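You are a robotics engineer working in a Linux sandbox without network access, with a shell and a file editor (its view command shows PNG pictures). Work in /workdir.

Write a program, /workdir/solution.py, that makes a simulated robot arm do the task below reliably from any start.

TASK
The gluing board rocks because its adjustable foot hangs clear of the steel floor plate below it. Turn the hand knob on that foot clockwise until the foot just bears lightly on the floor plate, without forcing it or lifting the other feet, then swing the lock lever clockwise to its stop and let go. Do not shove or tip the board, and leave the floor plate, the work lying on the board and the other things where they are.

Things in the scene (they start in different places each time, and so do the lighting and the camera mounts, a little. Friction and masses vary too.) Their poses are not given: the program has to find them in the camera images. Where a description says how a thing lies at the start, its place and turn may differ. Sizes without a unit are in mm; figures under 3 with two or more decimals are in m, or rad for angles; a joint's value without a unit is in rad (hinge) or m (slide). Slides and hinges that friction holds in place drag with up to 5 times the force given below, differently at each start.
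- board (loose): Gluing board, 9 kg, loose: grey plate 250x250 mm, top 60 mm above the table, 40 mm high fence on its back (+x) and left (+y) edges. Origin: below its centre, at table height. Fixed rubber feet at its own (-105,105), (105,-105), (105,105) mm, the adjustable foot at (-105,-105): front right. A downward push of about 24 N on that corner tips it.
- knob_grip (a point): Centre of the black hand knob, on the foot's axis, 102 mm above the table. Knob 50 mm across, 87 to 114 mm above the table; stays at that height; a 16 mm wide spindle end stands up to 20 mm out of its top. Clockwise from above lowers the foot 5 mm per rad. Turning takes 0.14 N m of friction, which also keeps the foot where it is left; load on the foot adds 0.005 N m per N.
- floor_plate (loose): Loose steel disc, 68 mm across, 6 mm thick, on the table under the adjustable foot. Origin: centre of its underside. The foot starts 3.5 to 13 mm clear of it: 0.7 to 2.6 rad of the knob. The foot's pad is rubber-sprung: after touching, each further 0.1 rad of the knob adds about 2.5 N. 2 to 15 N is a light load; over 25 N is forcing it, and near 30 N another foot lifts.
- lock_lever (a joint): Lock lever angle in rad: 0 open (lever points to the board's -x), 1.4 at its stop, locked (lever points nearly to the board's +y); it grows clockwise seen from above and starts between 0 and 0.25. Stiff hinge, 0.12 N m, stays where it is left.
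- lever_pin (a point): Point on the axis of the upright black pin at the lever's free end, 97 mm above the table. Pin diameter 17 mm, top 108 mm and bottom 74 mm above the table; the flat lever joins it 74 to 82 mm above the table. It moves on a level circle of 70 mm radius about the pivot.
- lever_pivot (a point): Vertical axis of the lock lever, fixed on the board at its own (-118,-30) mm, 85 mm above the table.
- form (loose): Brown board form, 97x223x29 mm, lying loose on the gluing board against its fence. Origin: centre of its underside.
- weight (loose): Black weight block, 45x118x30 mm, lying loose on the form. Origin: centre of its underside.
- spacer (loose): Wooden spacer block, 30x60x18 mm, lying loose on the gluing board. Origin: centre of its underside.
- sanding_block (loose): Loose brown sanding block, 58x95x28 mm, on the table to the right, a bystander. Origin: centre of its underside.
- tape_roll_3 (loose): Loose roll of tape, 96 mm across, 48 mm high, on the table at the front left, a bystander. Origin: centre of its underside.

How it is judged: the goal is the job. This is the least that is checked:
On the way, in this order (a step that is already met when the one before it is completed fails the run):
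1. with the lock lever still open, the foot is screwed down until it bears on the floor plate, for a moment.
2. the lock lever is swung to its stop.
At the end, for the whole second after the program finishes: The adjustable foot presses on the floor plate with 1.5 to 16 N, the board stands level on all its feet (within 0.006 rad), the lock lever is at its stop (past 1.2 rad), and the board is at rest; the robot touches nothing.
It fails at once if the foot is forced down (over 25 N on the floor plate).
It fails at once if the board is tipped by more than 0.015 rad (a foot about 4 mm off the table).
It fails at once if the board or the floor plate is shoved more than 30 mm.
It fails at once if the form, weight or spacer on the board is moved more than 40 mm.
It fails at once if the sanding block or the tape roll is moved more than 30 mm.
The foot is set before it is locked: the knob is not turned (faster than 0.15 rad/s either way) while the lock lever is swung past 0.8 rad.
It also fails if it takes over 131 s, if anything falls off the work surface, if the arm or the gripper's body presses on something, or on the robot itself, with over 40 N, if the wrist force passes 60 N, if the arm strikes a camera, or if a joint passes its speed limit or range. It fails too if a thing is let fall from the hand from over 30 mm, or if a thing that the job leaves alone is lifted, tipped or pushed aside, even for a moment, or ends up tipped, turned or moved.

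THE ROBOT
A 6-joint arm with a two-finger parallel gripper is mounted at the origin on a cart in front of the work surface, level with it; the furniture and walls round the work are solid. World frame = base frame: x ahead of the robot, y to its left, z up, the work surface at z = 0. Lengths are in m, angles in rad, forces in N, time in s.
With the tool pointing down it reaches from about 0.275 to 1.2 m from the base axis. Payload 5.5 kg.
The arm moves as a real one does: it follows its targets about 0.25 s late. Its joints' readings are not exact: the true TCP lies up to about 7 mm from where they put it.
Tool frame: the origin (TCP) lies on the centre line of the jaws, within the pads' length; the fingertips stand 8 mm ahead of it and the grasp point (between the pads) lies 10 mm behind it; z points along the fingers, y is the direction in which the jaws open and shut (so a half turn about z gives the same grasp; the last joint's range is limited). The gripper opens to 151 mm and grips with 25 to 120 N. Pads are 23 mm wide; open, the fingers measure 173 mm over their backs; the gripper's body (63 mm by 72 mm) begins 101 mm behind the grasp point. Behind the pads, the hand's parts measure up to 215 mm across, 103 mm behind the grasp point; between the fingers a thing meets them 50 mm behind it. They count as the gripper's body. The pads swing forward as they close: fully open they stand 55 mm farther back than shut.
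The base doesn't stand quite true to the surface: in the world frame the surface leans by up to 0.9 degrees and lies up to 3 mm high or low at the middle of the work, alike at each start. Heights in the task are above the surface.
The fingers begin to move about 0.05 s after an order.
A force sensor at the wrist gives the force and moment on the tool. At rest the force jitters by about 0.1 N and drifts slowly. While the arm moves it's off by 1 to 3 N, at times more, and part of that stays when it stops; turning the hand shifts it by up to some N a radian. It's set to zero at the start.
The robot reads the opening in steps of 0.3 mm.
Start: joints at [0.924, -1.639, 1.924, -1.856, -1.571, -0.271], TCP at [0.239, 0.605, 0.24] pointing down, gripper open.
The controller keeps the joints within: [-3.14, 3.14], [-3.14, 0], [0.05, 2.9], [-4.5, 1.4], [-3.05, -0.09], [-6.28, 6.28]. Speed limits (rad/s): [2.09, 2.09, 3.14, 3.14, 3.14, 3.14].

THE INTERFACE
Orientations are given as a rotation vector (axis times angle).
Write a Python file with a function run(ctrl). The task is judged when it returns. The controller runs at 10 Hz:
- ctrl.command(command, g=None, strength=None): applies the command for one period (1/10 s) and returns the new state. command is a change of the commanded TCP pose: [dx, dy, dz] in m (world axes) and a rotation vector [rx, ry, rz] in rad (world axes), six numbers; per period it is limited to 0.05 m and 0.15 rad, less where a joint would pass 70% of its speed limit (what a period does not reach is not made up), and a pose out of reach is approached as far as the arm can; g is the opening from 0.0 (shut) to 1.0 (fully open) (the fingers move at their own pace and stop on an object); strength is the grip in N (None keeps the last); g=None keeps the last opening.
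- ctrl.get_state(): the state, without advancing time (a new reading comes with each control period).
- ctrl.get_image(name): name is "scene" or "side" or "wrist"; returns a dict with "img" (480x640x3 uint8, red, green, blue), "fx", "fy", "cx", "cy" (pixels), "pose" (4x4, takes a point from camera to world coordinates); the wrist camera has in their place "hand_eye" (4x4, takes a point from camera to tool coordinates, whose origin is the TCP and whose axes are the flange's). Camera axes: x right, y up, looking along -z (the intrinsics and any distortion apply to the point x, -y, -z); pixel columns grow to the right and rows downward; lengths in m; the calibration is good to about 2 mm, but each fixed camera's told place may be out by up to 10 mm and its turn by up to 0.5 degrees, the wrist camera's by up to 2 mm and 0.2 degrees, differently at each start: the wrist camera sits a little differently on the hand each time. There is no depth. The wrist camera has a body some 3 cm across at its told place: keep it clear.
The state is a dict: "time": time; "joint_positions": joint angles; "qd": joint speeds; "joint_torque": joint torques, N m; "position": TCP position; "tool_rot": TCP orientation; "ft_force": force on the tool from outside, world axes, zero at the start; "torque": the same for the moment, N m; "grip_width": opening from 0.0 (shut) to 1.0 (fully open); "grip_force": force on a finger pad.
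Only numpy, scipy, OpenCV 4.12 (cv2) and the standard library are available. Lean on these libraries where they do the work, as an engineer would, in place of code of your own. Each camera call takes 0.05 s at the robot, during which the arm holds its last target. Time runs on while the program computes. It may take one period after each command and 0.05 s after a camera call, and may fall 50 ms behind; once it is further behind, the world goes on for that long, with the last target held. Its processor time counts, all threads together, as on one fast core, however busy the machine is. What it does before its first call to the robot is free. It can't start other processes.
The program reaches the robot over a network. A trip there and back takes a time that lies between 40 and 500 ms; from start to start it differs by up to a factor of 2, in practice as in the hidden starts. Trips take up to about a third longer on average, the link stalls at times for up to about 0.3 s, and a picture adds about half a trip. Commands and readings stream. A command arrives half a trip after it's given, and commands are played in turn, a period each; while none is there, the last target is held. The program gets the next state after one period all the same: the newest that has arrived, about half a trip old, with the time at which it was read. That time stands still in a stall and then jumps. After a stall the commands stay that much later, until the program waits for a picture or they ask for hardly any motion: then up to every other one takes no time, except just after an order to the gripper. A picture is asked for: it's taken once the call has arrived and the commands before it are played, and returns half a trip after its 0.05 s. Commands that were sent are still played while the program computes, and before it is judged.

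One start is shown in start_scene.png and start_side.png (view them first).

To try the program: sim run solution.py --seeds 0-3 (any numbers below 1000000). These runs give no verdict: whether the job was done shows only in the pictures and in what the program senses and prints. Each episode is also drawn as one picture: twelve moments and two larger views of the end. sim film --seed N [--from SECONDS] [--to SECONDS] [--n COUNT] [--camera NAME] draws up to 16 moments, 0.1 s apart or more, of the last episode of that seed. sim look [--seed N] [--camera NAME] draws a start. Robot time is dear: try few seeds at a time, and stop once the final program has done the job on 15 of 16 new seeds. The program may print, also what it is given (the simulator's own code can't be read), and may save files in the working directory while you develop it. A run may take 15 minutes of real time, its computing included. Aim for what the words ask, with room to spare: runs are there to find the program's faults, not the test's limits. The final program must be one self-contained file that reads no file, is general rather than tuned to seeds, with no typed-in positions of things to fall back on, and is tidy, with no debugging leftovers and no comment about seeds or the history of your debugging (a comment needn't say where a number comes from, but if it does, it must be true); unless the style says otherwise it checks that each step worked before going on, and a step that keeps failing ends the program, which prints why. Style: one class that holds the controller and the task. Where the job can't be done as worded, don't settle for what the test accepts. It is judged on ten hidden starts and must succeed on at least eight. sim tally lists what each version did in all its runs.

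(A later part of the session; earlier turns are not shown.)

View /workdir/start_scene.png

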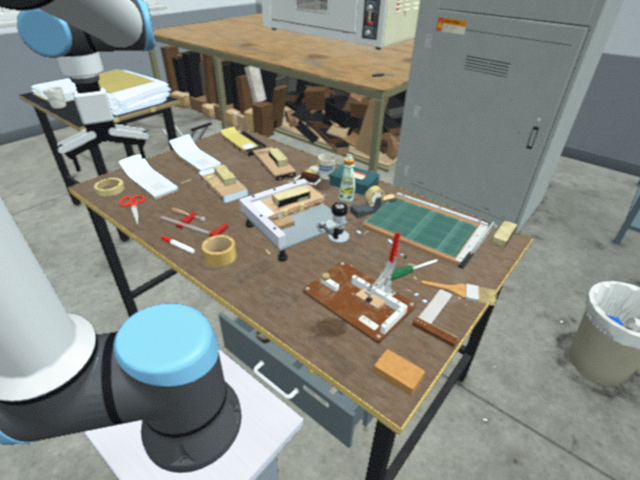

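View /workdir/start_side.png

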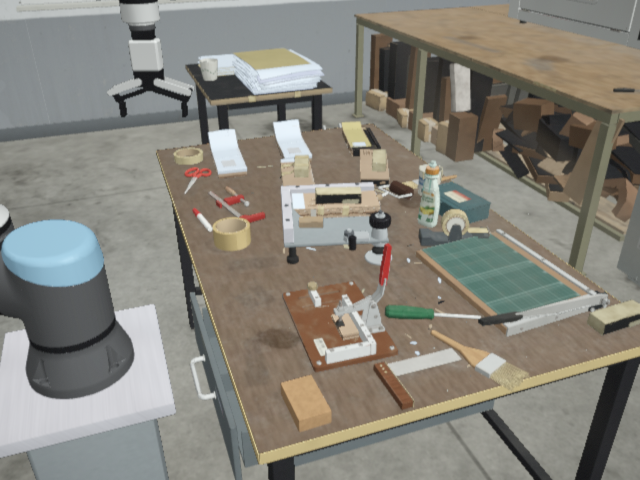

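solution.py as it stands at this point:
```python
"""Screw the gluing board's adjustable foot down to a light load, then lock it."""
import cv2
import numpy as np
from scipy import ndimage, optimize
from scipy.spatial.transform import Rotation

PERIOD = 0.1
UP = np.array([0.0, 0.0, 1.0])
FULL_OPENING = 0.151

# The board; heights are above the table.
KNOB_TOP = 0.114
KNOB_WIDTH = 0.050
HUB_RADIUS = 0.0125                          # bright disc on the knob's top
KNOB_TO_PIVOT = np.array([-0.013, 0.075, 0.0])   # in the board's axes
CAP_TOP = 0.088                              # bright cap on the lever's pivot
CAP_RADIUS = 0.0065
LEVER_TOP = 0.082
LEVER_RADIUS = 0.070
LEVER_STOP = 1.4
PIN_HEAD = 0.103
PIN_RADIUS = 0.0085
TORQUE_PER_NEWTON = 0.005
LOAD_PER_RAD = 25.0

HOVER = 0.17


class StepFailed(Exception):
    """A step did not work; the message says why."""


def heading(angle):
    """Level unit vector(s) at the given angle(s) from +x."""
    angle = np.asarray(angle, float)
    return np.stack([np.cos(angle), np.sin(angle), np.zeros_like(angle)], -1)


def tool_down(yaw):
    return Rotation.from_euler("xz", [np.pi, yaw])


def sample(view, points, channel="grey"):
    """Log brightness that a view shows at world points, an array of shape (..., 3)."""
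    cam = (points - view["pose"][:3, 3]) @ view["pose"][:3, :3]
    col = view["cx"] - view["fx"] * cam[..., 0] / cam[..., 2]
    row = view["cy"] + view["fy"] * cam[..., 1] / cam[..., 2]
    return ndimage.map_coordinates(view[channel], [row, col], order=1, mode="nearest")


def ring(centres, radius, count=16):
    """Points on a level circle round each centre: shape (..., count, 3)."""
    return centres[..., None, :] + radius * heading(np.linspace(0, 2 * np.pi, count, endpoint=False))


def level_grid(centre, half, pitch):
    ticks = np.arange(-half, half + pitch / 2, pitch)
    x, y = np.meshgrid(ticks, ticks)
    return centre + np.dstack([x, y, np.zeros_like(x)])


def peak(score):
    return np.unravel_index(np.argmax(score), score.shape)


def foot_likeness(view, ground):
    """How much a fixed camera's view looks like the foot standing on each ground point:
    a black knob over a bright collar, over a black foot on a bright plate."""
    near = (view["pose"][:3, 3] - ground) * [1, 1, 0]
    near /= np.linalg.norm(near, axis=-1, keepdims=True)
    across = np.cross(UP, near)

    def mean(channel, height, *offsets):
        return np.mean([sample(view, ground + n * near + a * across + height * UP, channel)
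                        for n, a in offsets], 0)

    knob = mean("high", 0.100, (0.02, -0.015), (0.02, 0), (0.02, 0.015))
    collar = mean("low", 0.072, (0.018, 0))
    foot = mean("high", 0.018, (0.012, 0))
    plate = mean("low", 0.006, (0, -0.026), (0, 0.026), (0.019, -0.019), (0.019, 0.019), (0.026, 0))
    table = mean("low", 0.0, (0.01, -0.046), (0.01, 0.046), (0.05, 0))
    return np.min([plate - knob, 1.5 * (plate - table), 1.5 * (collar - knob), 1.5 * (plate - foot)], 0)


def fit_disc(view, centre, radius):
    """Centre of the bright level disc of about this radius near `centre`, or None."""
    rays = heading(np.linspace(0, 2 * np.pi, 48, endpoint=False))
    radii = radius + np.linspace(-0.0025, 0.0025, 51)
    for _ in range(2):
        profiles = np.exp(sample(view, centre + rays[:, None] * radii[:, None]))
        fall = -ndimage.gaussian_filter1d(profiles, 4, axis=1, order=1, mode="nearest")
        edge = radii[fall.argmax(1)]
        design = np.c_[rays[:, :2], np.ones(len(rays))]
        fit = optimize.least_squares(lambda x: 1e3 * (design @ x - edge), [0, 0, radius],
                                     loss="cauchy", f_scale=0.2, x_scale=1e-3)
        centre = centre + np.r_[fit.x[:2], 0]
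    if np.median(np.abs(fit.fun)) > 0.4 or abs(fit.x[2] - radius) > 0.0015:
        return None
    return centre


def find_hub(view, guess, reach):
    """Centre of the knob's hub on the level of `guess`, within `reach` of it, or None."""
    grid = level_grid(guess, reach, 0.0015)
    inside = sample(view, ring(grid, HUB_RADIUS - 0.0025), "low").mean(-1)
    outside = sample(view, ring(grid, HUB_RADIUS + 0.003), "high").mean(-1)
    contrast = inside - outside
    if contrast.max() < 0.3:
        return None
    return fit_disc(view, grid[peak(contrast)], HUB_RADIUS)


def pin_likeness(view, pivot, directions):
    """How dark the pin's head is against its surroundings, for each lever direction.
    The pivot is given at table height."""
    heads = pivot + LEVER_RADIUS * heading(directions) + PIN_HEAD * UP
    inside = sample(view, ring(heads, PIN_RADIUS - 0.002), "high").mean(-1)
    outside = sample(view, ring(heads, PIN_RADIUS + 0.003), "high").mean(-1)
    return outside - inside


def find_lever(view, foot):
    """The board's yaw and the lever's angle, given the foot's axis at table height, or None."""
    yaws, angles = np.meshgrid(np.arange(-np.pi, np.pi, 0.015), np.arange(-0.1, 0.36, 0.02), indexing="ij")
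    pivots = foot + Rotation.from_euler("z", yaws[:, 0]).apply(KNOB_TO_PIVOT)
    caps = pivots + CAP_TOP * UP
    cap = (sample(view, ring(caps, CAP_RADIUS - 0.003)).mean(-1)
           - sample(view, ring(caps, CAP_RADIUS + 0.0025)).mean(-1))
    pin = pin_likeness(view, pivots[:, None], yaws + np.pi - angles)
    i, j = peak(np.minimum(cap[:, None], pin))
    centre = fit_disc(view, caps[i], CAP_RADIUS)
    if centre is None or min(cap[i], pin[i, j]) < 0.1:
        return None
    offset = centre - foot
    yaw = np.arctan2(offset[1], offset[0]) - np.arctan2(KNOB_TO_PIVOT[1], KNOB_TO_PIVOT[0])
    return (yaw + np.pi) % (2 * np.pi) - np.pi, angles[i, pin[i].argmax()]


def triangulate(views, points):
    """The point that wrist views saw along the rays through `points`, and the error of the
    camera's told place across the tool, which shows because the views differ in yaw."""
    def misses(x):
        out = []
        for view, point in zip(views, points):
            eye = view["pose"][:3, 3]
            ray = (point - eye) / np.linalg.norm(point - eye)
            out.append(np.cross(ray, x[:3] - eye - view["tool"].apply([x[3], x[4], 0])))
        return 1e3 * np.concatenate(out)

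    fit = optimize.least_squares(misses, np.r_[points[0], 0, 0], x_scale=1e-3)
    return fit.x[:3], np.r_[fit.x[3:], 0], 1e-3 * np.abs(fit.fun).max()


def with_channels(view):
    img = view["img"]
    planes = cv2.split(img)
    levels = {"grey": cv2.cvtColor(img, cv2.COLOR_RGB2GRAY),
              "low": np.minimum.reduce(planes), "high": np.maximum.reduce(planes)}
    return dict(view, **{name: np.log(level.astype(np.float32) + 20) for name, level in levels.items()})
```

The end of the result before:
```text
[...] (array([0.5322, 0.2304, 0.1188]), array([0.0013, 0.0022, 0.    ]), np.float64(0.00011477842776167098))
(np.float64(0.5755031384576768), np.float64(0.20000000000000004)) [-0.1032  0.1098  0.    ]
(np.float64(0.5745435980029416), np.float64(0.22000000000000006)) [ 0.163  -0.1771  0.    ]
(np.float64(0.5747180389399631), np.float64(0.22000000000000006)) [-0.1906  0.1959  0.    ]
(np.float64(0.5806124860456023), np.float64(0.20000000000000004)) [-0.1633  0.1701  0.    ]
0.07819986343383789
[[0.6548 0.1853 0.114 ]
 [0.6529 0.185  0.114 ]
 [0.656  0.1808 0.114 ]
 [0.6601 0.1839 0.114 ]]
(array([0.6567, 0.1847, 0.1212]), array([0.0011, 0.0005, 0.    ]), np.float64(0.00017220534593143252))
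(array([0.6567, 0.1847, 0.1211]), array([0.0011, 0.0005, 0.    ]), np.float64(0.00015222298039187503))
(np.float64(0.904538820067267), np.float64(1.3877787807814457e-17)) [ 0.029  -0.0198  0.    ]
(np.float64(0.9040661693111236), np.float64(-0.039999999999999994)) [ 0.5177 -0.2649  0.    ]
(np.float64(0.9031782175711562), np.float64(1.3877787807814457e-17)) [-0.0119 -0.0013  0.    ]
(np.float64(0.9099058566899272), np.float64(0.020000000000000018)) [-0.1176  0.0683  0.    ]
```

```bash
cd /workdir; cp solution.py head.py; cat > body.py <<'E'


class FootSetter:
    """Holds the controller and does the task."""

    def __init__(self, ctrl):
        self.ctrl = ctrl
        self.state = ctrl.get_state()
        self.target = np.array(self.state["position"], float)
        self.tool = Rotation.from_rotvec(self.state["tool_rot"])
        x_axis = self.tool.apply([1, 0, 0])
        self.yaw = np.arctan2(x_axis[1], x_axis[0])
        self.camera_error = np.zeros(3)
        self.foot = None        # the foot's axis at table height
        self.board_yaw = None
        self.lever_angle = None

    def step(self, position, yaw, opening=None, strength=None):
        """Command a pose with the tool pointing down, for one period."""
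        tool = tool_down(yaw)
        change = np.r_[position - self.target, (tool * self.tool.inv()).as_rotvec()]
        g = None if opening is None else opening / FULL_OPENING
        self.state = self.ctrl.command(change, g=g, strength=strength)
        self.target, self.yaw, self.tool = np.array(position), yaw, tool

    def hold(self, seconds, opening=None, strength=None):
        for _ in range(round(seconds / PERIOD)):
            self.step(self.target, self.yaw, opening, strength)
            opening = strength = None

    def measured_yaw(self):
        lag = Rotation.from_rotvec(self.state["tool_rot"]) * self.tool.inv()
        return self.yaw + lag.as_rotvec()[2]

    def settle(self):
        for _ in range(40):
            self.hold(PERIOD)
            if (np.linalg.norm(self.state["position"] - self.target) < 0.0004
                    and abs(self.measured_yaw() - self.yaw) < 0.002):
                return
        raise StepFailed("the arm does not reach its target")

    def move(self, position, yaw, speed=0.2, opening=None):
        start, start_yaw = self.target, self.yaw
        seconds = max(np.linalg.norm(position - start) / speed, abs(yaw - start_yaw) / 0.9, 0.4)
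        for t in np.linspace(0, np.pi, int(seconds / PERIOD) + 2)[1:]:
            s = (1 - np.cos(t)) / 2
            self.step(start + s * (position - start), start_yaw + s * (yaw - start_yaw), opening)
            opening = None
        self.settle()

    def wrist_view(self):
        view = with_channels(self.ctrl.get_image("wrist"))
        self.hold(PERIOD)
        view["tool"] = Rotation.from_rotvec(self.state["tool_rot"])
        tool = np.eye(4)
        tool[:3, :3] = view["tool"].as_matrix()
        tool[:3, 3] = self.state["position"] + view["tool"].apply(self.camera_error)
        view["pose"] = tool @ view["hand_eye"]
        return view

    def spot_foot(self):
        ground = level_grid(np.array([0.7, 0.0, 0.0]), 0.6, 0.005)
        views = [with_channels(self.ctrl.get_image(name)) for name in ("scene", "side")]
        score = sum(ndimage.maximum_filter(foot_likeness(view, ground), 7) for view in views)
        score = ndimage.gaussian_filter(score, 1.5)
        print(score.max())
        return ground[peak(score)]

    def survey(self):
        foot = self.spot_foot()
        hub = foot + KNOB_TOP * UP
        views, hubs = [], []
        for offset, yaw, reach in (([-0.05, 0, 0.26], 0.0, 0.05), ([0, 0, HOVER], 0.0, 0.012), ([0, 0, HOVER], np.pi, 0.012)):
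            self.move(hub * [1, 1, 0] + offset, yaw)
            views.append(self.wrist_view())
            hub = find_hub(views[-1], hub, reach)
            hubs.append(hub)
        hub, self.camera_error, miss = triangulate(views, hubs)
        self.foot = hub - KNOB_TOP * UP
        for v in views: v["pose"][:3, 3] += v["tool"].apply(self.camera_error)
        self.board_yaw, self.lever_angle = find_lever(views[0], self.foot)
        print(hub, self.camera_error, miss, self.board_yaw, self.lever_angle)

    def mark(self, n): self.ctrl.mark(n)

    def set_foot(self):
        self.move(self.foot + HOVER * UP, self.yaw, opening=0.075)
        self.move(self.foot + 0.095 * UP, self.yaw, speed=0.05)
        self.hold(0.5)
        fs=[]
        for _ in range(5):
            self.hold(PERIOD); fs.append(self.state["ft_force"])
        zero=np.mean(fs,0)
        self.mark('grip')
        for w in np.linspace(0.07,0.04,15): self.hold(PERIOD, w, 40)
        self.hold(1.5,0.0)
        self.wrist_view()
        self.mark('turn')
        y0=self.yaw; log=[]
        for i in range(330):
            f=self.state["ft_force"]-zero
            if np.linalg.norm(f)>25: print('force');break
            self.step(self.target+np.clip(f*GAIN,-2e-4,2e-4), self.yaw-0.01)
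            log.append((y0-self.measured_yaw(), self.state["torque"][2]))
            a=np.array(log)
            if a[-1,0]>0.7:
                base=np.median(a[(a[:,0]>0.25)&(a[:,0]<max(.6,a[-1,0]-.5)),1])
                if a[-5:,1].mean()-base>0.06: break
        self.mark('stop')
        self.hold(1.5)
        self.wrist_view()
        self.hold(1.5,0.075)
        self.mark('open')
        self.move(self.foot + HOVER * UP, self.yaw, speed=0.08)
        self.wrist_view()

GAIN=5e-6
def run(ctrl):
    t=FootSetter(ctrl); t.survey(); t.set_foot()
E
cat > wrap.py <<'E'

import pickle
class _Spy:
    def __init__(s,c): s.c=c; s.log=[]; s.ims=[]; s.marks=[]
    def get_state(s): return s.c.get_state()
    def command(s,c,g=None,strength=None):
        st=s.c.command(c,g=g,strength=strength); s.log.append(dict(st,cmd=np.array(c),g=g)); return st
    def get_image(s,n):
        d=s.c.get_image(n); s.ims.append(dict(d,name=n,i=len(s.log))); return d
    def mark(s,n): s.marks.append((n,len(s.log)))
_run=run
def run(ctrl):
    np.set_printoptions(precision=4,suppress=True)
    s=_Spy(ctrl)
    try: _run(s)
    finally:
        n='d/%s_%05d.pkl'%(TAG,int(abs(s.ims[0]['pose'][:3,3].sum())*1e7)%100000); print(n)
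        pickle.dump((s.log,s.ims,s.marks),open(n,'wb'))
E
(cat head.py body.py wrap.py; echo "TAG='a'") > dev.py; sim run dev.py --seeds 0,3,4
cat > plot.py <<'E'
import pickle,sys,glob,numpy as np,cv2
from scipy.spatial.transform import Rotation as R
def panel(x,ys,title,W=620,H=250):
    im=np.full((H,W,3),255,np.uint8); ys=np.atleast_2d(ys)
    lo,hi=ys.min(),ys.max()+1e-9
    X=40+(x-x.min())/(np.ptp(x)+1e-9)*(W-50)
    for t in np.linspace(lo,hi,5):
        y=int(H-20-(t-lo)/(hi-lo)*(H-40)); cv2.line(im,(40,y),(W,y),(220,)*3); cv2.putText(im,'%.3g'%t,(0,y),0,.38,(0,0,0))
    for t in np.linspace(x.min(),x.max(),7): cv2.putText(im,'%.2f'%t,(int(25+(t-x.min())/(np.ptp(x)+1e-9)*(W-60)),H-4),0,.38,(0,0,0))
    for y,c in zip(ys,[(0,0,255),(0,160,0),(255,0,0),(0,0,0)]):
        cv2.polylines(im,[np.c_[X,H-20-(y-lo)/(hi-lo)*(H-40)].astype(np.int32)],False,c)
    cv2.putText(im,title,(60,13),0,.45,(0,0,0)); return im
def arrays(log):
    A={k:np.array([l[k] for l in log]) for k in ('time','position','ft_force','torque','tool_rot','grip_width','grip_force')}
    x=R.from_rotvec(A['tool_rot']).apply([1,0,0]);A['yaw']=np.unwrap(np.arctan2(x[:,1],x[:,0]));return A
if __name__=='__main__':
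  cols=[]
  for f in sorted(glob.glob('d/%s_*'%sys.argv[1])):
    log,ims,marks=pickle.load(open(f,'rb'));A=arrays(log);m=dict(marks)
    s=slice(m['grip']-10,m['open']);t=A['time'][s];u=slice(m['turn'],m['stop']+10)
    cols.append(np.vstack([panel(t,A['ft_force'][s].T,f+' force'),panel(t,A['torque'][s].T,'torque'),panel(A['yaw'][m['turn']]-A['yaw'][u],A['torque'][u,2],'Mz v angle'),panel(t,1e3*(A['position'][s]-A['position'][s][0]).T,'pos'),panel(t,[151*A['grip_width'][s],A['grip_force'][s]],'grip')]))
  cv2.imwrite('m.png',np.hstack(cols))
E
python3 plot.py a
```

View /workdir/m.png

```text
seed 0: ran (59.47 s, 0.05 s of it while the program computed)
  peaks (forces smoothed over 0.04 s; joint_speed as a share of its limit): {'wrist_N': 10.0, 'joint_speed': 0.43}
  printed:
    1.9094085
    [0.6567 0.1847 0.1206] [0.0013 0.0005 0.    ] 0.00011216080204421233 0.9030389894980289 1.3877787807814457e-17
    d/a_10474.pkl
seed 3: ran (63.33 s, 0.14 s of it while the program computed)
  peaks (forces smoothed over 0.04 s; joint_speed as a share of its limit): {'wrist_N': 11.6, 'joint_speed': 0.44}
  printed:
    1.8397143
    [0.4975 0.3214 0.1206] [0.0001 0.0008 0.    ] 6.54585234635555e-05 -1.2037233819803224 0.22000000000000006
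    d/a_06653.pkl
seed 4: ran (46.84 s, 0.17 s of it while the program computed)
  peaks (forces smoothed over 0.04 s; joint_speed as a share of its limit): {'wrist_N': 12.59, 'joint_speed': 0.44}
  printed:
    1.754151
    [0.4699 0.1509 0.1158] [0.0003 0.0008 0.    ] 3.389582582358046e-05 -0.18743205236837923 0.24000000000000007
    d/a_10329.pkl
seed 0 drawn, picture: /workdir/pics/film_12_0.png
seed 3 drawn, picture: /workdir/pics/film_12_3.png
seed 4 drawn, picture: /workdir/pics/film_12_4.png
3 run
```

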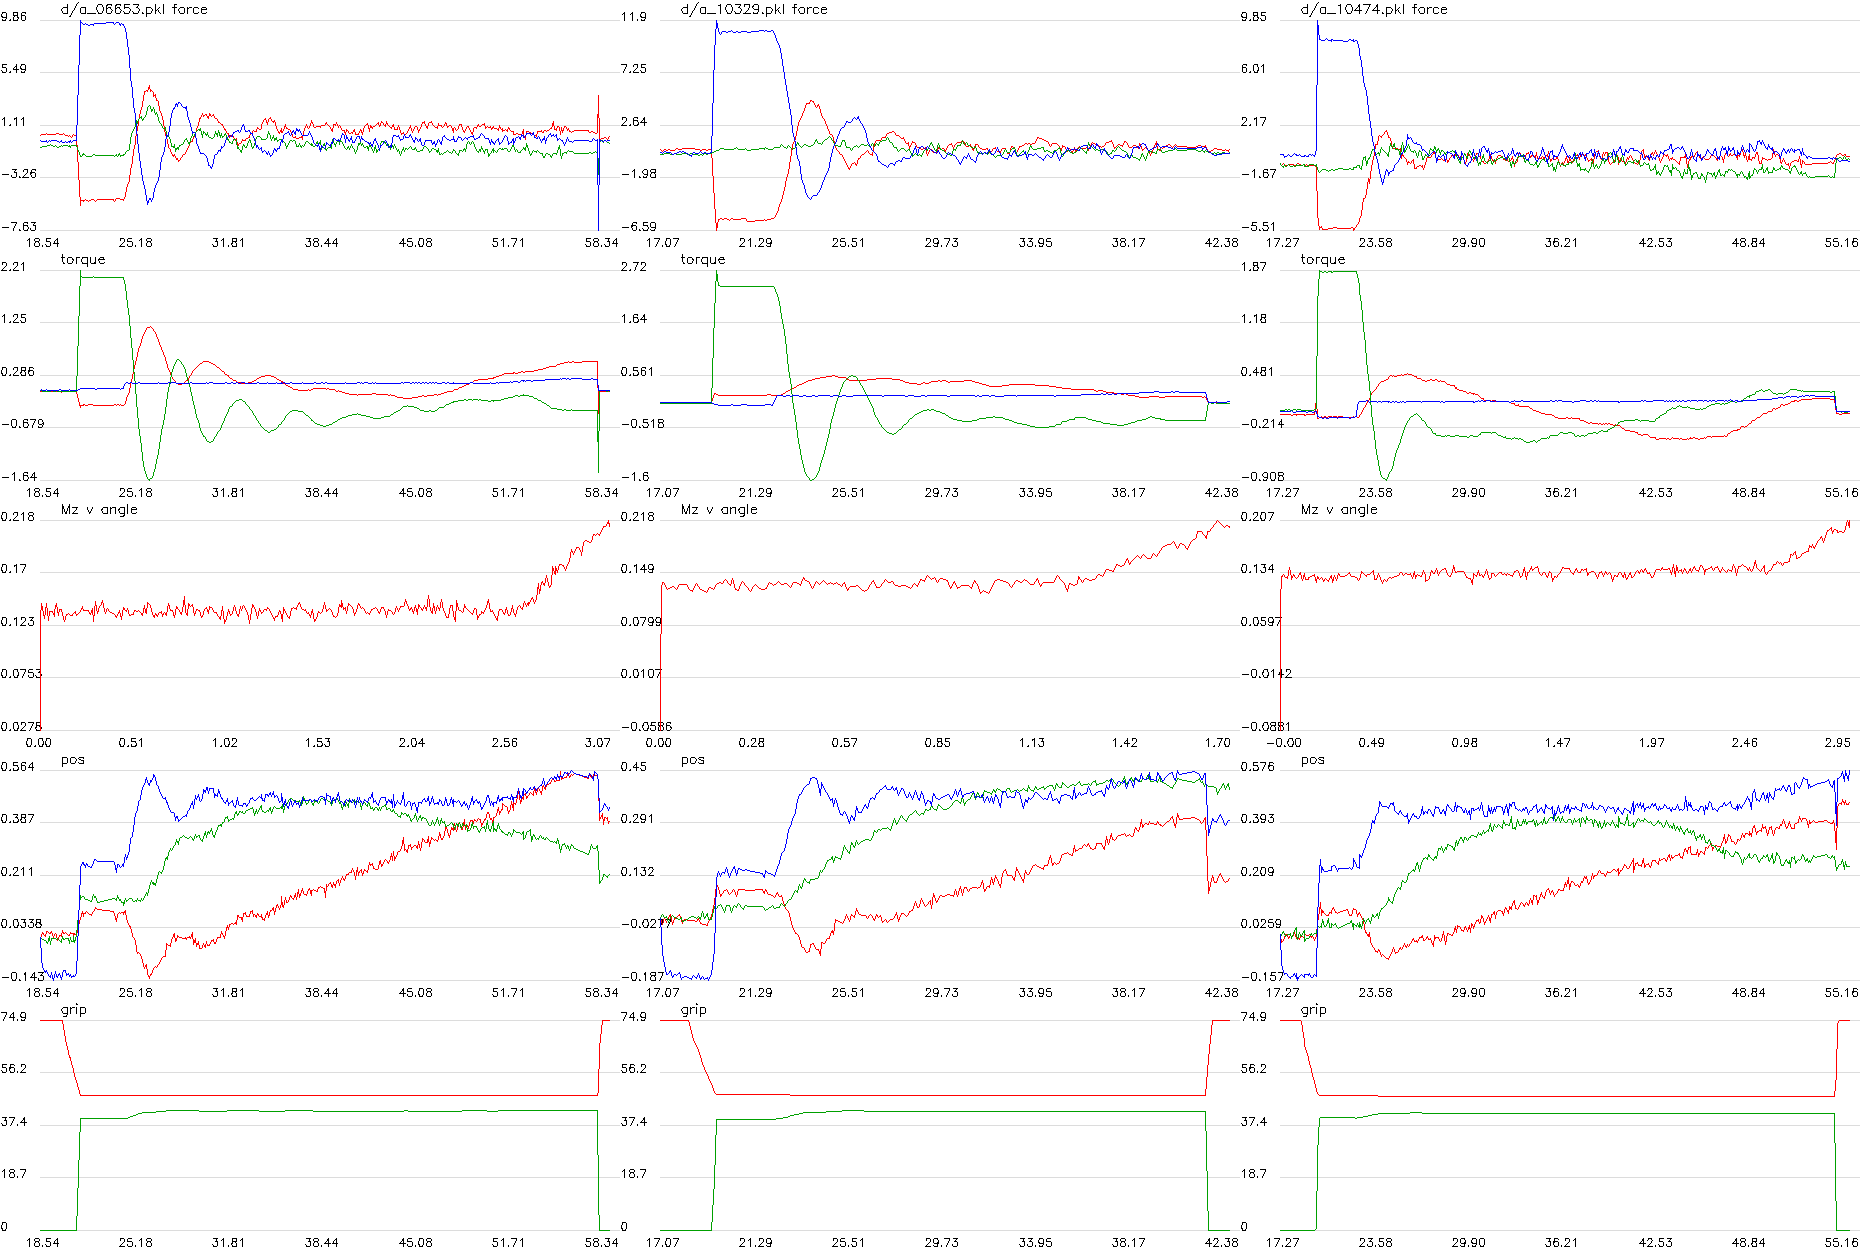

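```bash
cd /workdir; python3 - <<'E'
h=open('head.py').read()
a=h.index('def find_lever'); b=h.index('def triangulate')
h=h[:a]+'''def find_board_yaw(view, foot):
    """The board's yaw, from where the open lever stands round the foot's axis, or None."""
    yaws = np.arange(-np.pi, np.pi, 0.015)
    pivots = foot + Rotation.from_euler("z", yaws).apply(KNOB_TO_PIVOT)
    caps = pivots + CAP_TOP * UP
    cap = (sample(view, ring(caps, CAP_RADIUS - 0.003)).mean(-1)
           - sample(view, ring(caps, CAP_RADIUS + 0.0025)).mean(-1))
    directions = yaws[:, None] + np.pi - np.arange(-0.05, 0.32, 0.04)
    score = np.minimum(cap, pin_likeness(view, pivots[:, None], directions).max(1))
    centre = fit_disc(view, caps[score.argmax()], CAP_RADIUS)
    if centre is None or score.max() < MIN_CONTRAST:
        return None
    offset = complex(*(centre - foot)[:2])
    return np.angle(offset / complex(*KNOB_TO_PIVOT[:2]))


'''+h[b:]
a=h.index('def with_channels'); wc=h[a:]; h=h[:a]
h=h.replace('def sample(',wc.replace('def with_channels(view):\n','def with_channels(view):\n    """The view with log brightness images added: grey, and the lowest and highest colour."""\n')+'\n\ndef sample(')
h+='''def fit_touch(turns, torques):
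    """Fit the latest knob torques with a level line that bends into a ramp where the foot touches.
    Returns the turn at the bend, the ramp's slope and its rise up to the last sample."""
    recent = turns > turns[-1] - 1.2
    turns, torques = turns[recent], torques[recent]
    bends = np.arange(turns[0] + 0.2, turns[-1] - 0.05, 0.005)
    ramps = np.maximum(turns - bends[:, None], 0)
    ramps -= ramps.mean(1, keepdims=True)
    overlap = ramps @ torques
    slopes = overlap / (ramps ** 2).sum(1)
    best = np.argmax(np.abs(slopes) * overlap)
    return bends[best], slopes[best], slopes[best] * (turns[-1] - bends[best])
'''
h=h.replace('if contrast.max() < 0.3:','if contrast.max() < MIN_CONTRAST:')
h=h.replace('''"""Screw the gluing board's adjustable foot down to a light load, then lock it."""''','''"""Screw the gluing board's adjustable foot down to a light load, then lock it.

The fixed cameras find the foot roughly and the wrist camera measures the knob and the lever.
The knob is turned slowly until its torque bends upward, which is the foot touching, and then a
little further. The lever's pin is pushed round between the open jaws until the stop is felt.
"""''')
a=h.index('# The board;'); b=h.index('class StepFailed')
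h=h[:a]+'''# The board; heights are above the table.
KNOB_TOP = 0.114
KNOB_WIDTH = 0.050
HUB_RADIUS = 0.0125                             # bright disc on the knob's top
KNOB_TO_PIVOT = np.array([-0.013, 0.075, 0.0])  # in the board's axes
CAP_TOP = 0.088                                 # bright cap on the lever's pivot
CAP_RADIUS = 0.0065
LEVER_RADIUS = 0.070
LEVER_STOP = 1.4
PIN_HEAD = 0.103
PIN_RADIUS = 0.0085
TORQUE_PER_NEWTON = 0.005                       # knob torque per load on the foot
LOAD_PER_RAD = 25.0                             # load on the foot per turn after touching

# How the job is done.
MIN_CONTRAST = 0.1                              # in log brightness
HOVER = 0.17                                    # TCP heights
KNOB_GRIP_HEIGHT = 0.095
PIN_PUSH_HEIGHT = 0.091
KNOB_OPENING = 0.075
PIN_OPENING = 0.036
GRIP_STRENGTH = 30.0
TURN_SPEED = 0.1
MAX_TURN = 3.3
WANTED_LOAD = 8.0
YIELD = np.array([3e-6, 3e-6, 1.2e-6])          # m per N and period, while holding the knob
STOP_FORCE = 4.0                                # rise over the lever's drag that marks its stop
MAX_FORCE = 20.0


'''+h[b:]
open('head.py','w').write(h)
E
cat > body.py <<'E'


class FootSetter:
    """Holds the controller and does the task."""

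    def __init__(self, ctrl):
        self.ctrl = ctrl
        self.state = ctrl.get_state()
        self.target = np.array(self.state["position"], float)
        self.tool = Rotation.from_rotvec(self.state["tool_rot"])
        x_axis = self.tool.apply([1, 0, 0])
        self.yaw = np.arctan2(x_axis[1], x_axis[0])
        self.force_zero = np.zeros(3)
        self.camera_error = np.zeros(3)
        self.foot = None   # the foot's axis and the lever's pivot, both at table height
        self.pivot = None
        self.board_yaw = None

    def run(self):
        try:
            self.attempt(self.survey, tries=3)
            self.attempt(self.grip_knob, tries=2)
            # Never begun afresh: without a free stretch of turning the load cannot be told.
            self.attempt(self.set_foot, tries=1)
            self.attempt(self.lock_lever, tries=2)
        except StepFailed as failure:
            print(f"Giving up: {failure}")

    def attempt(self, step, tries):
        for _ in range(tries):
            try:
                return step()
            except StepFailed as failure:
                print(f"{step.__name__}: {failure}")
                self.withdraw()
        raise StepFailed(f"{step.__name__} did not work in {tries} tries")

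    # Moving and sensing

    def command(self, position, yaw, opening=None):
        """Command a pose with the tool pointing down, for one period."""
        tool = tool_down(yaw)
        change = np.r_[position - self.target, (tool * self.tool.inv()).as_rotvec()]
        g = None if opening is None else opening / FULL_OPENING
        self.state = self.ctrl.command(change, g=g, strength=None if g is None else GRIP_STRENGTH)
        self.target, self.yaw, self.tool = np.array(position), yaw, tool

    def hold(self, seconds):
        for _ in range(round(seconds / PERIOD)):
            self.command(self.target, self.yaw)

    def opening(self):
        return self.state["grip_width"] * FULL_OPENING

    def measured_yaw(self):
        lag = Rotation.from_rotvec(self.state["tool_rot"]) * self.tool.inv()
        return self.yaw + lag.as_rotvec()[2]

    def force(self):
        return self.state["ft_force"] - self.force_zero

    def zero_force(self):
        readings = []
        for _ in range(5):
            self.hold(PERIOD)
            readings.append(self.state["ft_force"])
        self.force_zero = np.mean(readings, 0)

    def check_force(self, limit=MAX_FORCE):
        if np.linalg.norm(self.force()) > limit:
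            raise StepFailed(f"the hand meets a force of {np.linalg.norm(self.force()):.0f} N")

    def move(self, position, yaw, speed=0.2, opening=None, force_limit=np.inf):
        """Move smoothly along a straight line and wait until the arm has arrived."""
        start, start_yaw = self.target, self.yaw
        seconds = max(np.linalg.norm(position - start) / speed, abs(yaw - start_yaw) / 0.9, 0.4)
        for phase in np.linspace(0, np.pi, int(seconds / PERIOD) + 2)[1:]:
            share = (1 - np.cos(phase)) / 2
            self.command(start + share * (position - start), start_yaw + share * (yaw - start_yaw), opening)
            opening = None
            self.check_force(force_limit)
        for _ in range(40):
            self.hold(PERIOD)
            self.check_force(force_limit)
            if (np.linalg.norm(self.state["position"] - position) < 0.0005
                    and abs(self.measured_yaw() - yaw) < 0.002):
                return
        raise StepFailed("the arm does not reach its target")

    def descend(self, position):
        self.zero_force()
        self.move(position, self.yaw, speed=0.035, force_limit=8.0)

    def withdraw(self):
        """Let go gently of whatever is gripped, and rise clear of the board."""
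        if self.state["grip_force"] > 1.0:
            for extra in np.r_[np.linspace(0, 0.005, 10), np.linspace(0.008, 0.025, 6)] + self.opening():
                self.command(self.target, self.yaw, extra)
            self.hold(0.4)
        if self.foot is not None and self.target[2] < self.foot[2] + HOVER:
            self.move(np.r_[self.target[:2], self.foot[2] + HOVER], self.yaw, speed=0.06)

    def wrist_view(self):
        """A picture from the wrist of the resting arm, with the camera's pose in the world."""
        view = with_channels(self.ctrl.get_image("wrist"))
        self.hold(PERIOD)
        view["tool"] = Rotation.from_rotvec(self.state["tool_rot"])
        tool = np.eye(4)
        tool[:3, :3] = view["tool"].as_matrix()
        tool[:3, 3] = self.state["position"] + view["tool"].apply(self.camera_error)
        view["pose"] = tool @ view["hand_eye"]
        return view

    # Finding things

    def spot_foot(self):
        """Rough place of the foot, from both fixed cameras, anywhere ahead of the robot."""
        ground = level_grid(np.array([0.75, 0.0, 0.0]), 0.55, 0.005)
        views = [with_channels(self.ctrl.get_image(name)) for name in ("scene", "side")]
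        # The maximum filter allows for the error in each camera's told pose.
        scores = [ndimage.maximum_filter(foot_likeness(view, ground), 7) for view in views]
        score = ndimage.gaussian_filter(np.mean(scores, 0), 1.5)
        if score.max() < MIN_CONTRAST:
            raise StepFailed("the fixed cameras do not show the foot")
        return ground[peak(score)]

    def survey(self):
        """Measure the foot's axis and the board's yaw; ends with the wrist wound up for turning."""
        self.camera_error = np.zeros(3)
        hub = self.spot_foot() + KNOB_TOP * UP
        views, hubs = [], []
        for offset, yaw, reach in (([-0.05, 0, 0.26], 0.0, 0.05),
                                   ([0, 0, HOVER], 0.0, 0.015),
                                   ([0, 0, HOVER], np.pi, 0.02)):
            self.move(hub * [1, 1, 0] + offset, yaw)
            views.append(self.wrist_view())
            hub = find_hub(views[-1], hub, reach)
            if hub is None:
                raise StepFailed("the wrist camera does not show the knob")
            hubs.append(hub)
        hub, self.camera_error, miss = triangulate(views, hubs)
        if miss > 0.001 or abs(hub[2] - KNOB_TOP) > 0.02:
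            raise StepFailed("the views of the knob disagree")
        foot = hub - KNOB_TOP * UP

        for view in views:
            view["pose"][:3, 3] += view["tool"].apply(self.camera_error)
        found = [find_board_yaw(view, foot) for view in views]
        yaws = np.unwrap([yaw for yaw in found if yaw is not None])
        agreeing = yaws[(np.abs(yaws[:, None] - yaws) < 0.04).sum(1) >= 2]
        if not agreeing.size:
            raise StepFailed("no two views agree on where the lever is")
        self.foot, self.board_yaw = foot, agreeing.mean()
        self.pivot = foot + Rotation.from_euler("z", self.board_yaw).apply(KNOB_TO_PIVOT)
        print(f"Knob at {hub.round(4)}, board turned by {self.board_yaw:.2f} rad")

    def look_at_lever(self):
        """The lever's angle, from the wrist camera above it."""
        angles = np.arange(-0.2, LEVER_STOP + 0.2, 0.005)
        score = pin_likeness(self.wrist_view(), self.pivot, self.board_yaw + np.pi - angles)
        score = ndimage.gaussian_filter1d(score, 5)
        if score.max() < MIN_CONTRAST:
            raise StepFailed("the wrist camera does not show the lever's pin")
        return angles[score.argmax()]

    # The knob

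    def turn_to(self, yaw):
        """Command a yaw for one period, giving way to the force that the held knob puts on the hand."""
        self.command(self.target + YIELD * self.force(), yaw)
        self.check_force()

    def grip_knob(self):
        self.move(self.foot + HOVER * UP, self.yaw, opening=KNOB_OPENING)
        self.descend(self.foot + KNOB_GRIP_HEIGHT * UP)
        self.zero_force()
        for opening in np.linspace(KNOB_OPENING - 0.01, KNOB_WIDTH - 0.012, 18):
            self.command(self.target, self.yaw, opening)
        for _ in range(25):
            self.turn_to(self.yaw)
        if abs(self.opening() - KNOB_WIDTH) > 0.006 or self.state["grip_force"] < GRIP_STRENGTH / 2:
            raise StepFailed(f"the jaws stand at {1e3 * self.opening():.0f} mm and do not hold the knob")

    def set_foot(self):
        """Turn the knob clockwise until the foot bears the wanted load, and let go."""
        start = self.yaw
        turns, torques = [], []
        goal, load, periods_at_goal = MAX_TURN, 0.0, 0
        while periods_at_goal < 5:
            # The hand waits whenever the readings fall far behind the commands.
            wanted = min(goal, start - self.measured_yaw() + 0.15)
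            stride = np.clip(wanted - (start - self.yaw), 0, TURN_SPEED * PERIOD)
            self.turn_to(self.yaw - stride)
            turn = start - self.measured_yaw()
            periods_at_goal = periods_at_goal + 1 if turn > goal - 0.01 else 0
            if self.state["time"] > DEADLINE:
                raise StepFailed("out of time")
            if turn > 0.1:
                turns.append(turn)
                torques.append(self.state["torque"][2])
            if turn < 0.5:
                continue
            touch, slope, rise = fit_touch(np.array(turns), np.array(torques))
            # The torque and the turn since touching each tell the load; they are averaged.
            load_per_rad = (slope / TORQUE_PER_NEWTON + LOAD_PER_RAD) / 2
            bearing = rise > 3.5 * TORQUE_PER_NEWTON and slope > 0.4 * LOAD_PER_RAD * TORQUE_PER_NEWTON
            load = load_per_rad * (turn - touch) if bearing else 0.0
            goal = touch + WANTED_LOAD / load_per_rad if bearing else MAX_TURN
        if not 4.0 < load < 13.0:
            raise StepFailed(f"the foot bears {load:.1f} N after {turn:.2f} rad")
        print(f"The foot touched at {touch:.2f} rad and bears about {load:.1f} N at {turn:.2f} rad")
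        self.withdraw()

    # The lever

    def lever_pose(self, angle, height, lead=0.0):
        """TCP place and yaw with the jaws across the lever, `lead` ahead of the pin on its way."""
        yaw = self.board_yaw - angle
        pin = self.pivot - LEVER_RADIUS * heading(yaw)
        return pin + lead * heading(yaw + np.pi / 2) + height * UP, yaw

    def push_lever(self, angle):
        """Push the pin towards an angle with the trailing pad; returns the force against the push."""
        self.command(*self.lever_pose(angle, PIN_PUSH_HEIGHT, PIN_OPENING / 2 - PIN_RADIUS))
        self.check_force(MAX_FORCE + 5.0)
        return -self.force() @ heading(self.measured_yaw() + np.pi / 2)

    def swing_to_stop(self, start):
        """Swing briskly most of the way, then creep on until the force rises above the drag."""
        near = LEVER_STOP - 0.08
        pushes = [self.push_lever(angle) for angle in np.arange(start, near, 0.025)]
        drag = np.median(pushes[-15:]) if pushes else 0.0
        for angle in np.arange(max(start, near), LEVER_STOP + 0.12, 0.002):
            if self.push_lever(angle) > drag + STOP_FORCE:
                return angle
        raise StepFailed("the lever's stop was not felt")

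    def lock_lever(self):
        self.move(*self.lever_pose(0.3, HOVER), opening=PIN_OPENING)
        angle = self.look_at_lever()
        self.move(*self.lever_pose(angle, HOVER))
        self.descend(self.lever_pose(angle, PIN_PUSH_HEIGHT)[0])
        self.zero_force()
        slack = (PIN_OPENING / 2 - PIN_RADIUS) / LEVER_RADIUS
        try:
            self.swing_to_stop(angle - slack)
        finally:
            # Take the pad off the pin before rising.
            self.move(self.target - 0.007 * heading(self.yaw + np.pi / 2), self.yaw, speed=0.02)
        self.withdraw()
        angle = self.look_at_lever()
        if angle < LEVER_STOP - 0.08:
            raise StepFailed(f"the lever stands at {angle:.2f} rad")
        print(f"The lever is locked at {angle:.2f} rad")


def run(ctrl):
    FootSetter(ctrl).run()
E
sed -i 's/^MAX_FORCE = 20.0/MAX_FORCE = 20.0\nDEADLINE = 120.0/' head.py
cat >> wrap.py <<'E'
def _m(name,a,b):
    f=getattr(FootSetter,name)
    def g(self,*x,**k):
        self.ctrl.mark(a); r=f(self,*x,**k); self.ctrl.mark(b)
        if r is not None: print(name,r)
        return r
    g.__name__=name; setattr(FootSetter,name,g)
_m('grip_knob','grip','turn');_m('set_foot','turn','open');_m('swing_to_stop','swing','swung');_m('look_at_lever','x','x')
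_w=FootSetter.withdraw
def _wd(self):
    if self.state['grip_force']>1: self.ctrl.mark('stop'); _w(self); self.wrist_view()
    else: _w(self)
FootSetter.withdraw=_wd
E
cat > plot2.py <<'E'
from plot import *
cols=[]
for f in sorted(glob.glob('d/%s_*'%sys.argv[1])):
    log,ims,marks=pickle.load(open(f,'rb'));A=arrays(log);m=dict(marks)
    s=slice(m['grip'],m['open']);t=A['time'][s];u=slice(m['turn']+12,m['stop']);l=slice(m['swing']-30,None);tl=A['time'][l]
    F=R.from_euler('z',-A['yaw'][l]).apply(A['ft_force'][l])
    cols.append(np.vstack([panel(t,A['ft_force'][s].T,f+' force',480,220),panel(A['yaw'][m['turn']]-A['yaw'][u],A['torque'][u,2],'Mz v angle',480,220),panel(tl,F.T,'lever F',480,220),panel(tl,[151*A['grip_width'][l],A['grip_force'][l]],'grip',480,120)]))
while len(cols)%4: cols.append(cols[0]*0)
cv2.imwrite('m.png',np.vstack([np.hstack(cols[i:i+4]) for i in range(0,len(cols),4)]))
E
cat head.py body.py > solution.py; (cat solution.py wrap.py; echo "TAG='b'") > dev.py; sim run dev.py --seeds 0,3,4,10; python3 plot2.py b
```

View /workdir/m.png

```text
seed 0: ran (82.58 s, 0.05 s of it while the program computed)
  peaks (forces smoothed over 0.04 s; joint_speed as a share of its limit): {'wrist_N': 16.82, 'joint_speed': 0.43}
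  printed:
    Knob at [0.6567 0.1847 0.1206], board turned by 0.91 rad
    The foot touched at 2.53 rad and bears about 8.0 N at 2.81 rad
    look_at_lever 0.020000000000000184
    swing_to_stop 1.424
    look_at_lever 1.3950000000000016
    The lever is locked at 1.40 rad
    d/b_10474.pkl
seed 3: ran (87.35 s, 0.14 s of it while the program computed)
  peaks (forces smoothed over 0.04 s; joint_speed as a share of its limit): {'wrist_N': 18.77, 'joint_speed': 0.45}
  printed:
    Knob at [0.4975 0.3214 0.1207], board turned by -1.20 rad
    The foot touched at 2.56 rad and bears about 8.1 N at 2.85 rad
    look_at_lever 0.24500000000000038
    swing_to_stop 1.442
    look_at_lever 1.4000000000000015
    The lever is locked at 1.40 rad
    d/b_06653.pkl
seed 4: ran (69.84 s, 0.05 s of it while the program computed)
  peaks (forces smoothed over 0.04 s; joint_speed as a share of its limit): {'wrist_N': 19.39, 'joint_speed': 0.48}
  printed:
    Knob at [0.4699 0.1509 0.116 ], board turned by -0.19 rad
    The foot touched at 1.21 rad and bears about 8.0 N at 1.50 rad
    look_at_lever 0.24000000000000038
    swing_to_stop 1.428
    look_at_lever 1.3950000000000016
    The lever is locked at 1.40 rad
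    d/b_10329.pkl
seed 10: ran (75.68 s, 0.08 s of it while the program computed)
  peaks (forces smoothed over 0.04 s; joint_speed as a share of its limit): {'wrist_N': 24.98, 'joint_speed': 0.43}
  printed:
    Knob at [0.5323 0.2304 0.1183], board turned by 0.58 rad
    The foot touched at 1.89 rad and bears about 8.2 N at 2.30 rad
    look_at_lever 0.21000000000000035
    swing_to_stop 1.43
    look_at_lever 1.4000000000000015
    The lever is locked at 1.40 rad
    d/b_05663.pkl
seed 0 drawn, picture: /workdir/pics/film_16_0.png
seed 3 drawn, picture: /workdir/pics/film_16_3.png
seed 4 drawn, picture: /workdir/pics/film_16_4.png
seed 10 drawn, picture: /workdir/pics/film_16_10.png
4 run
```

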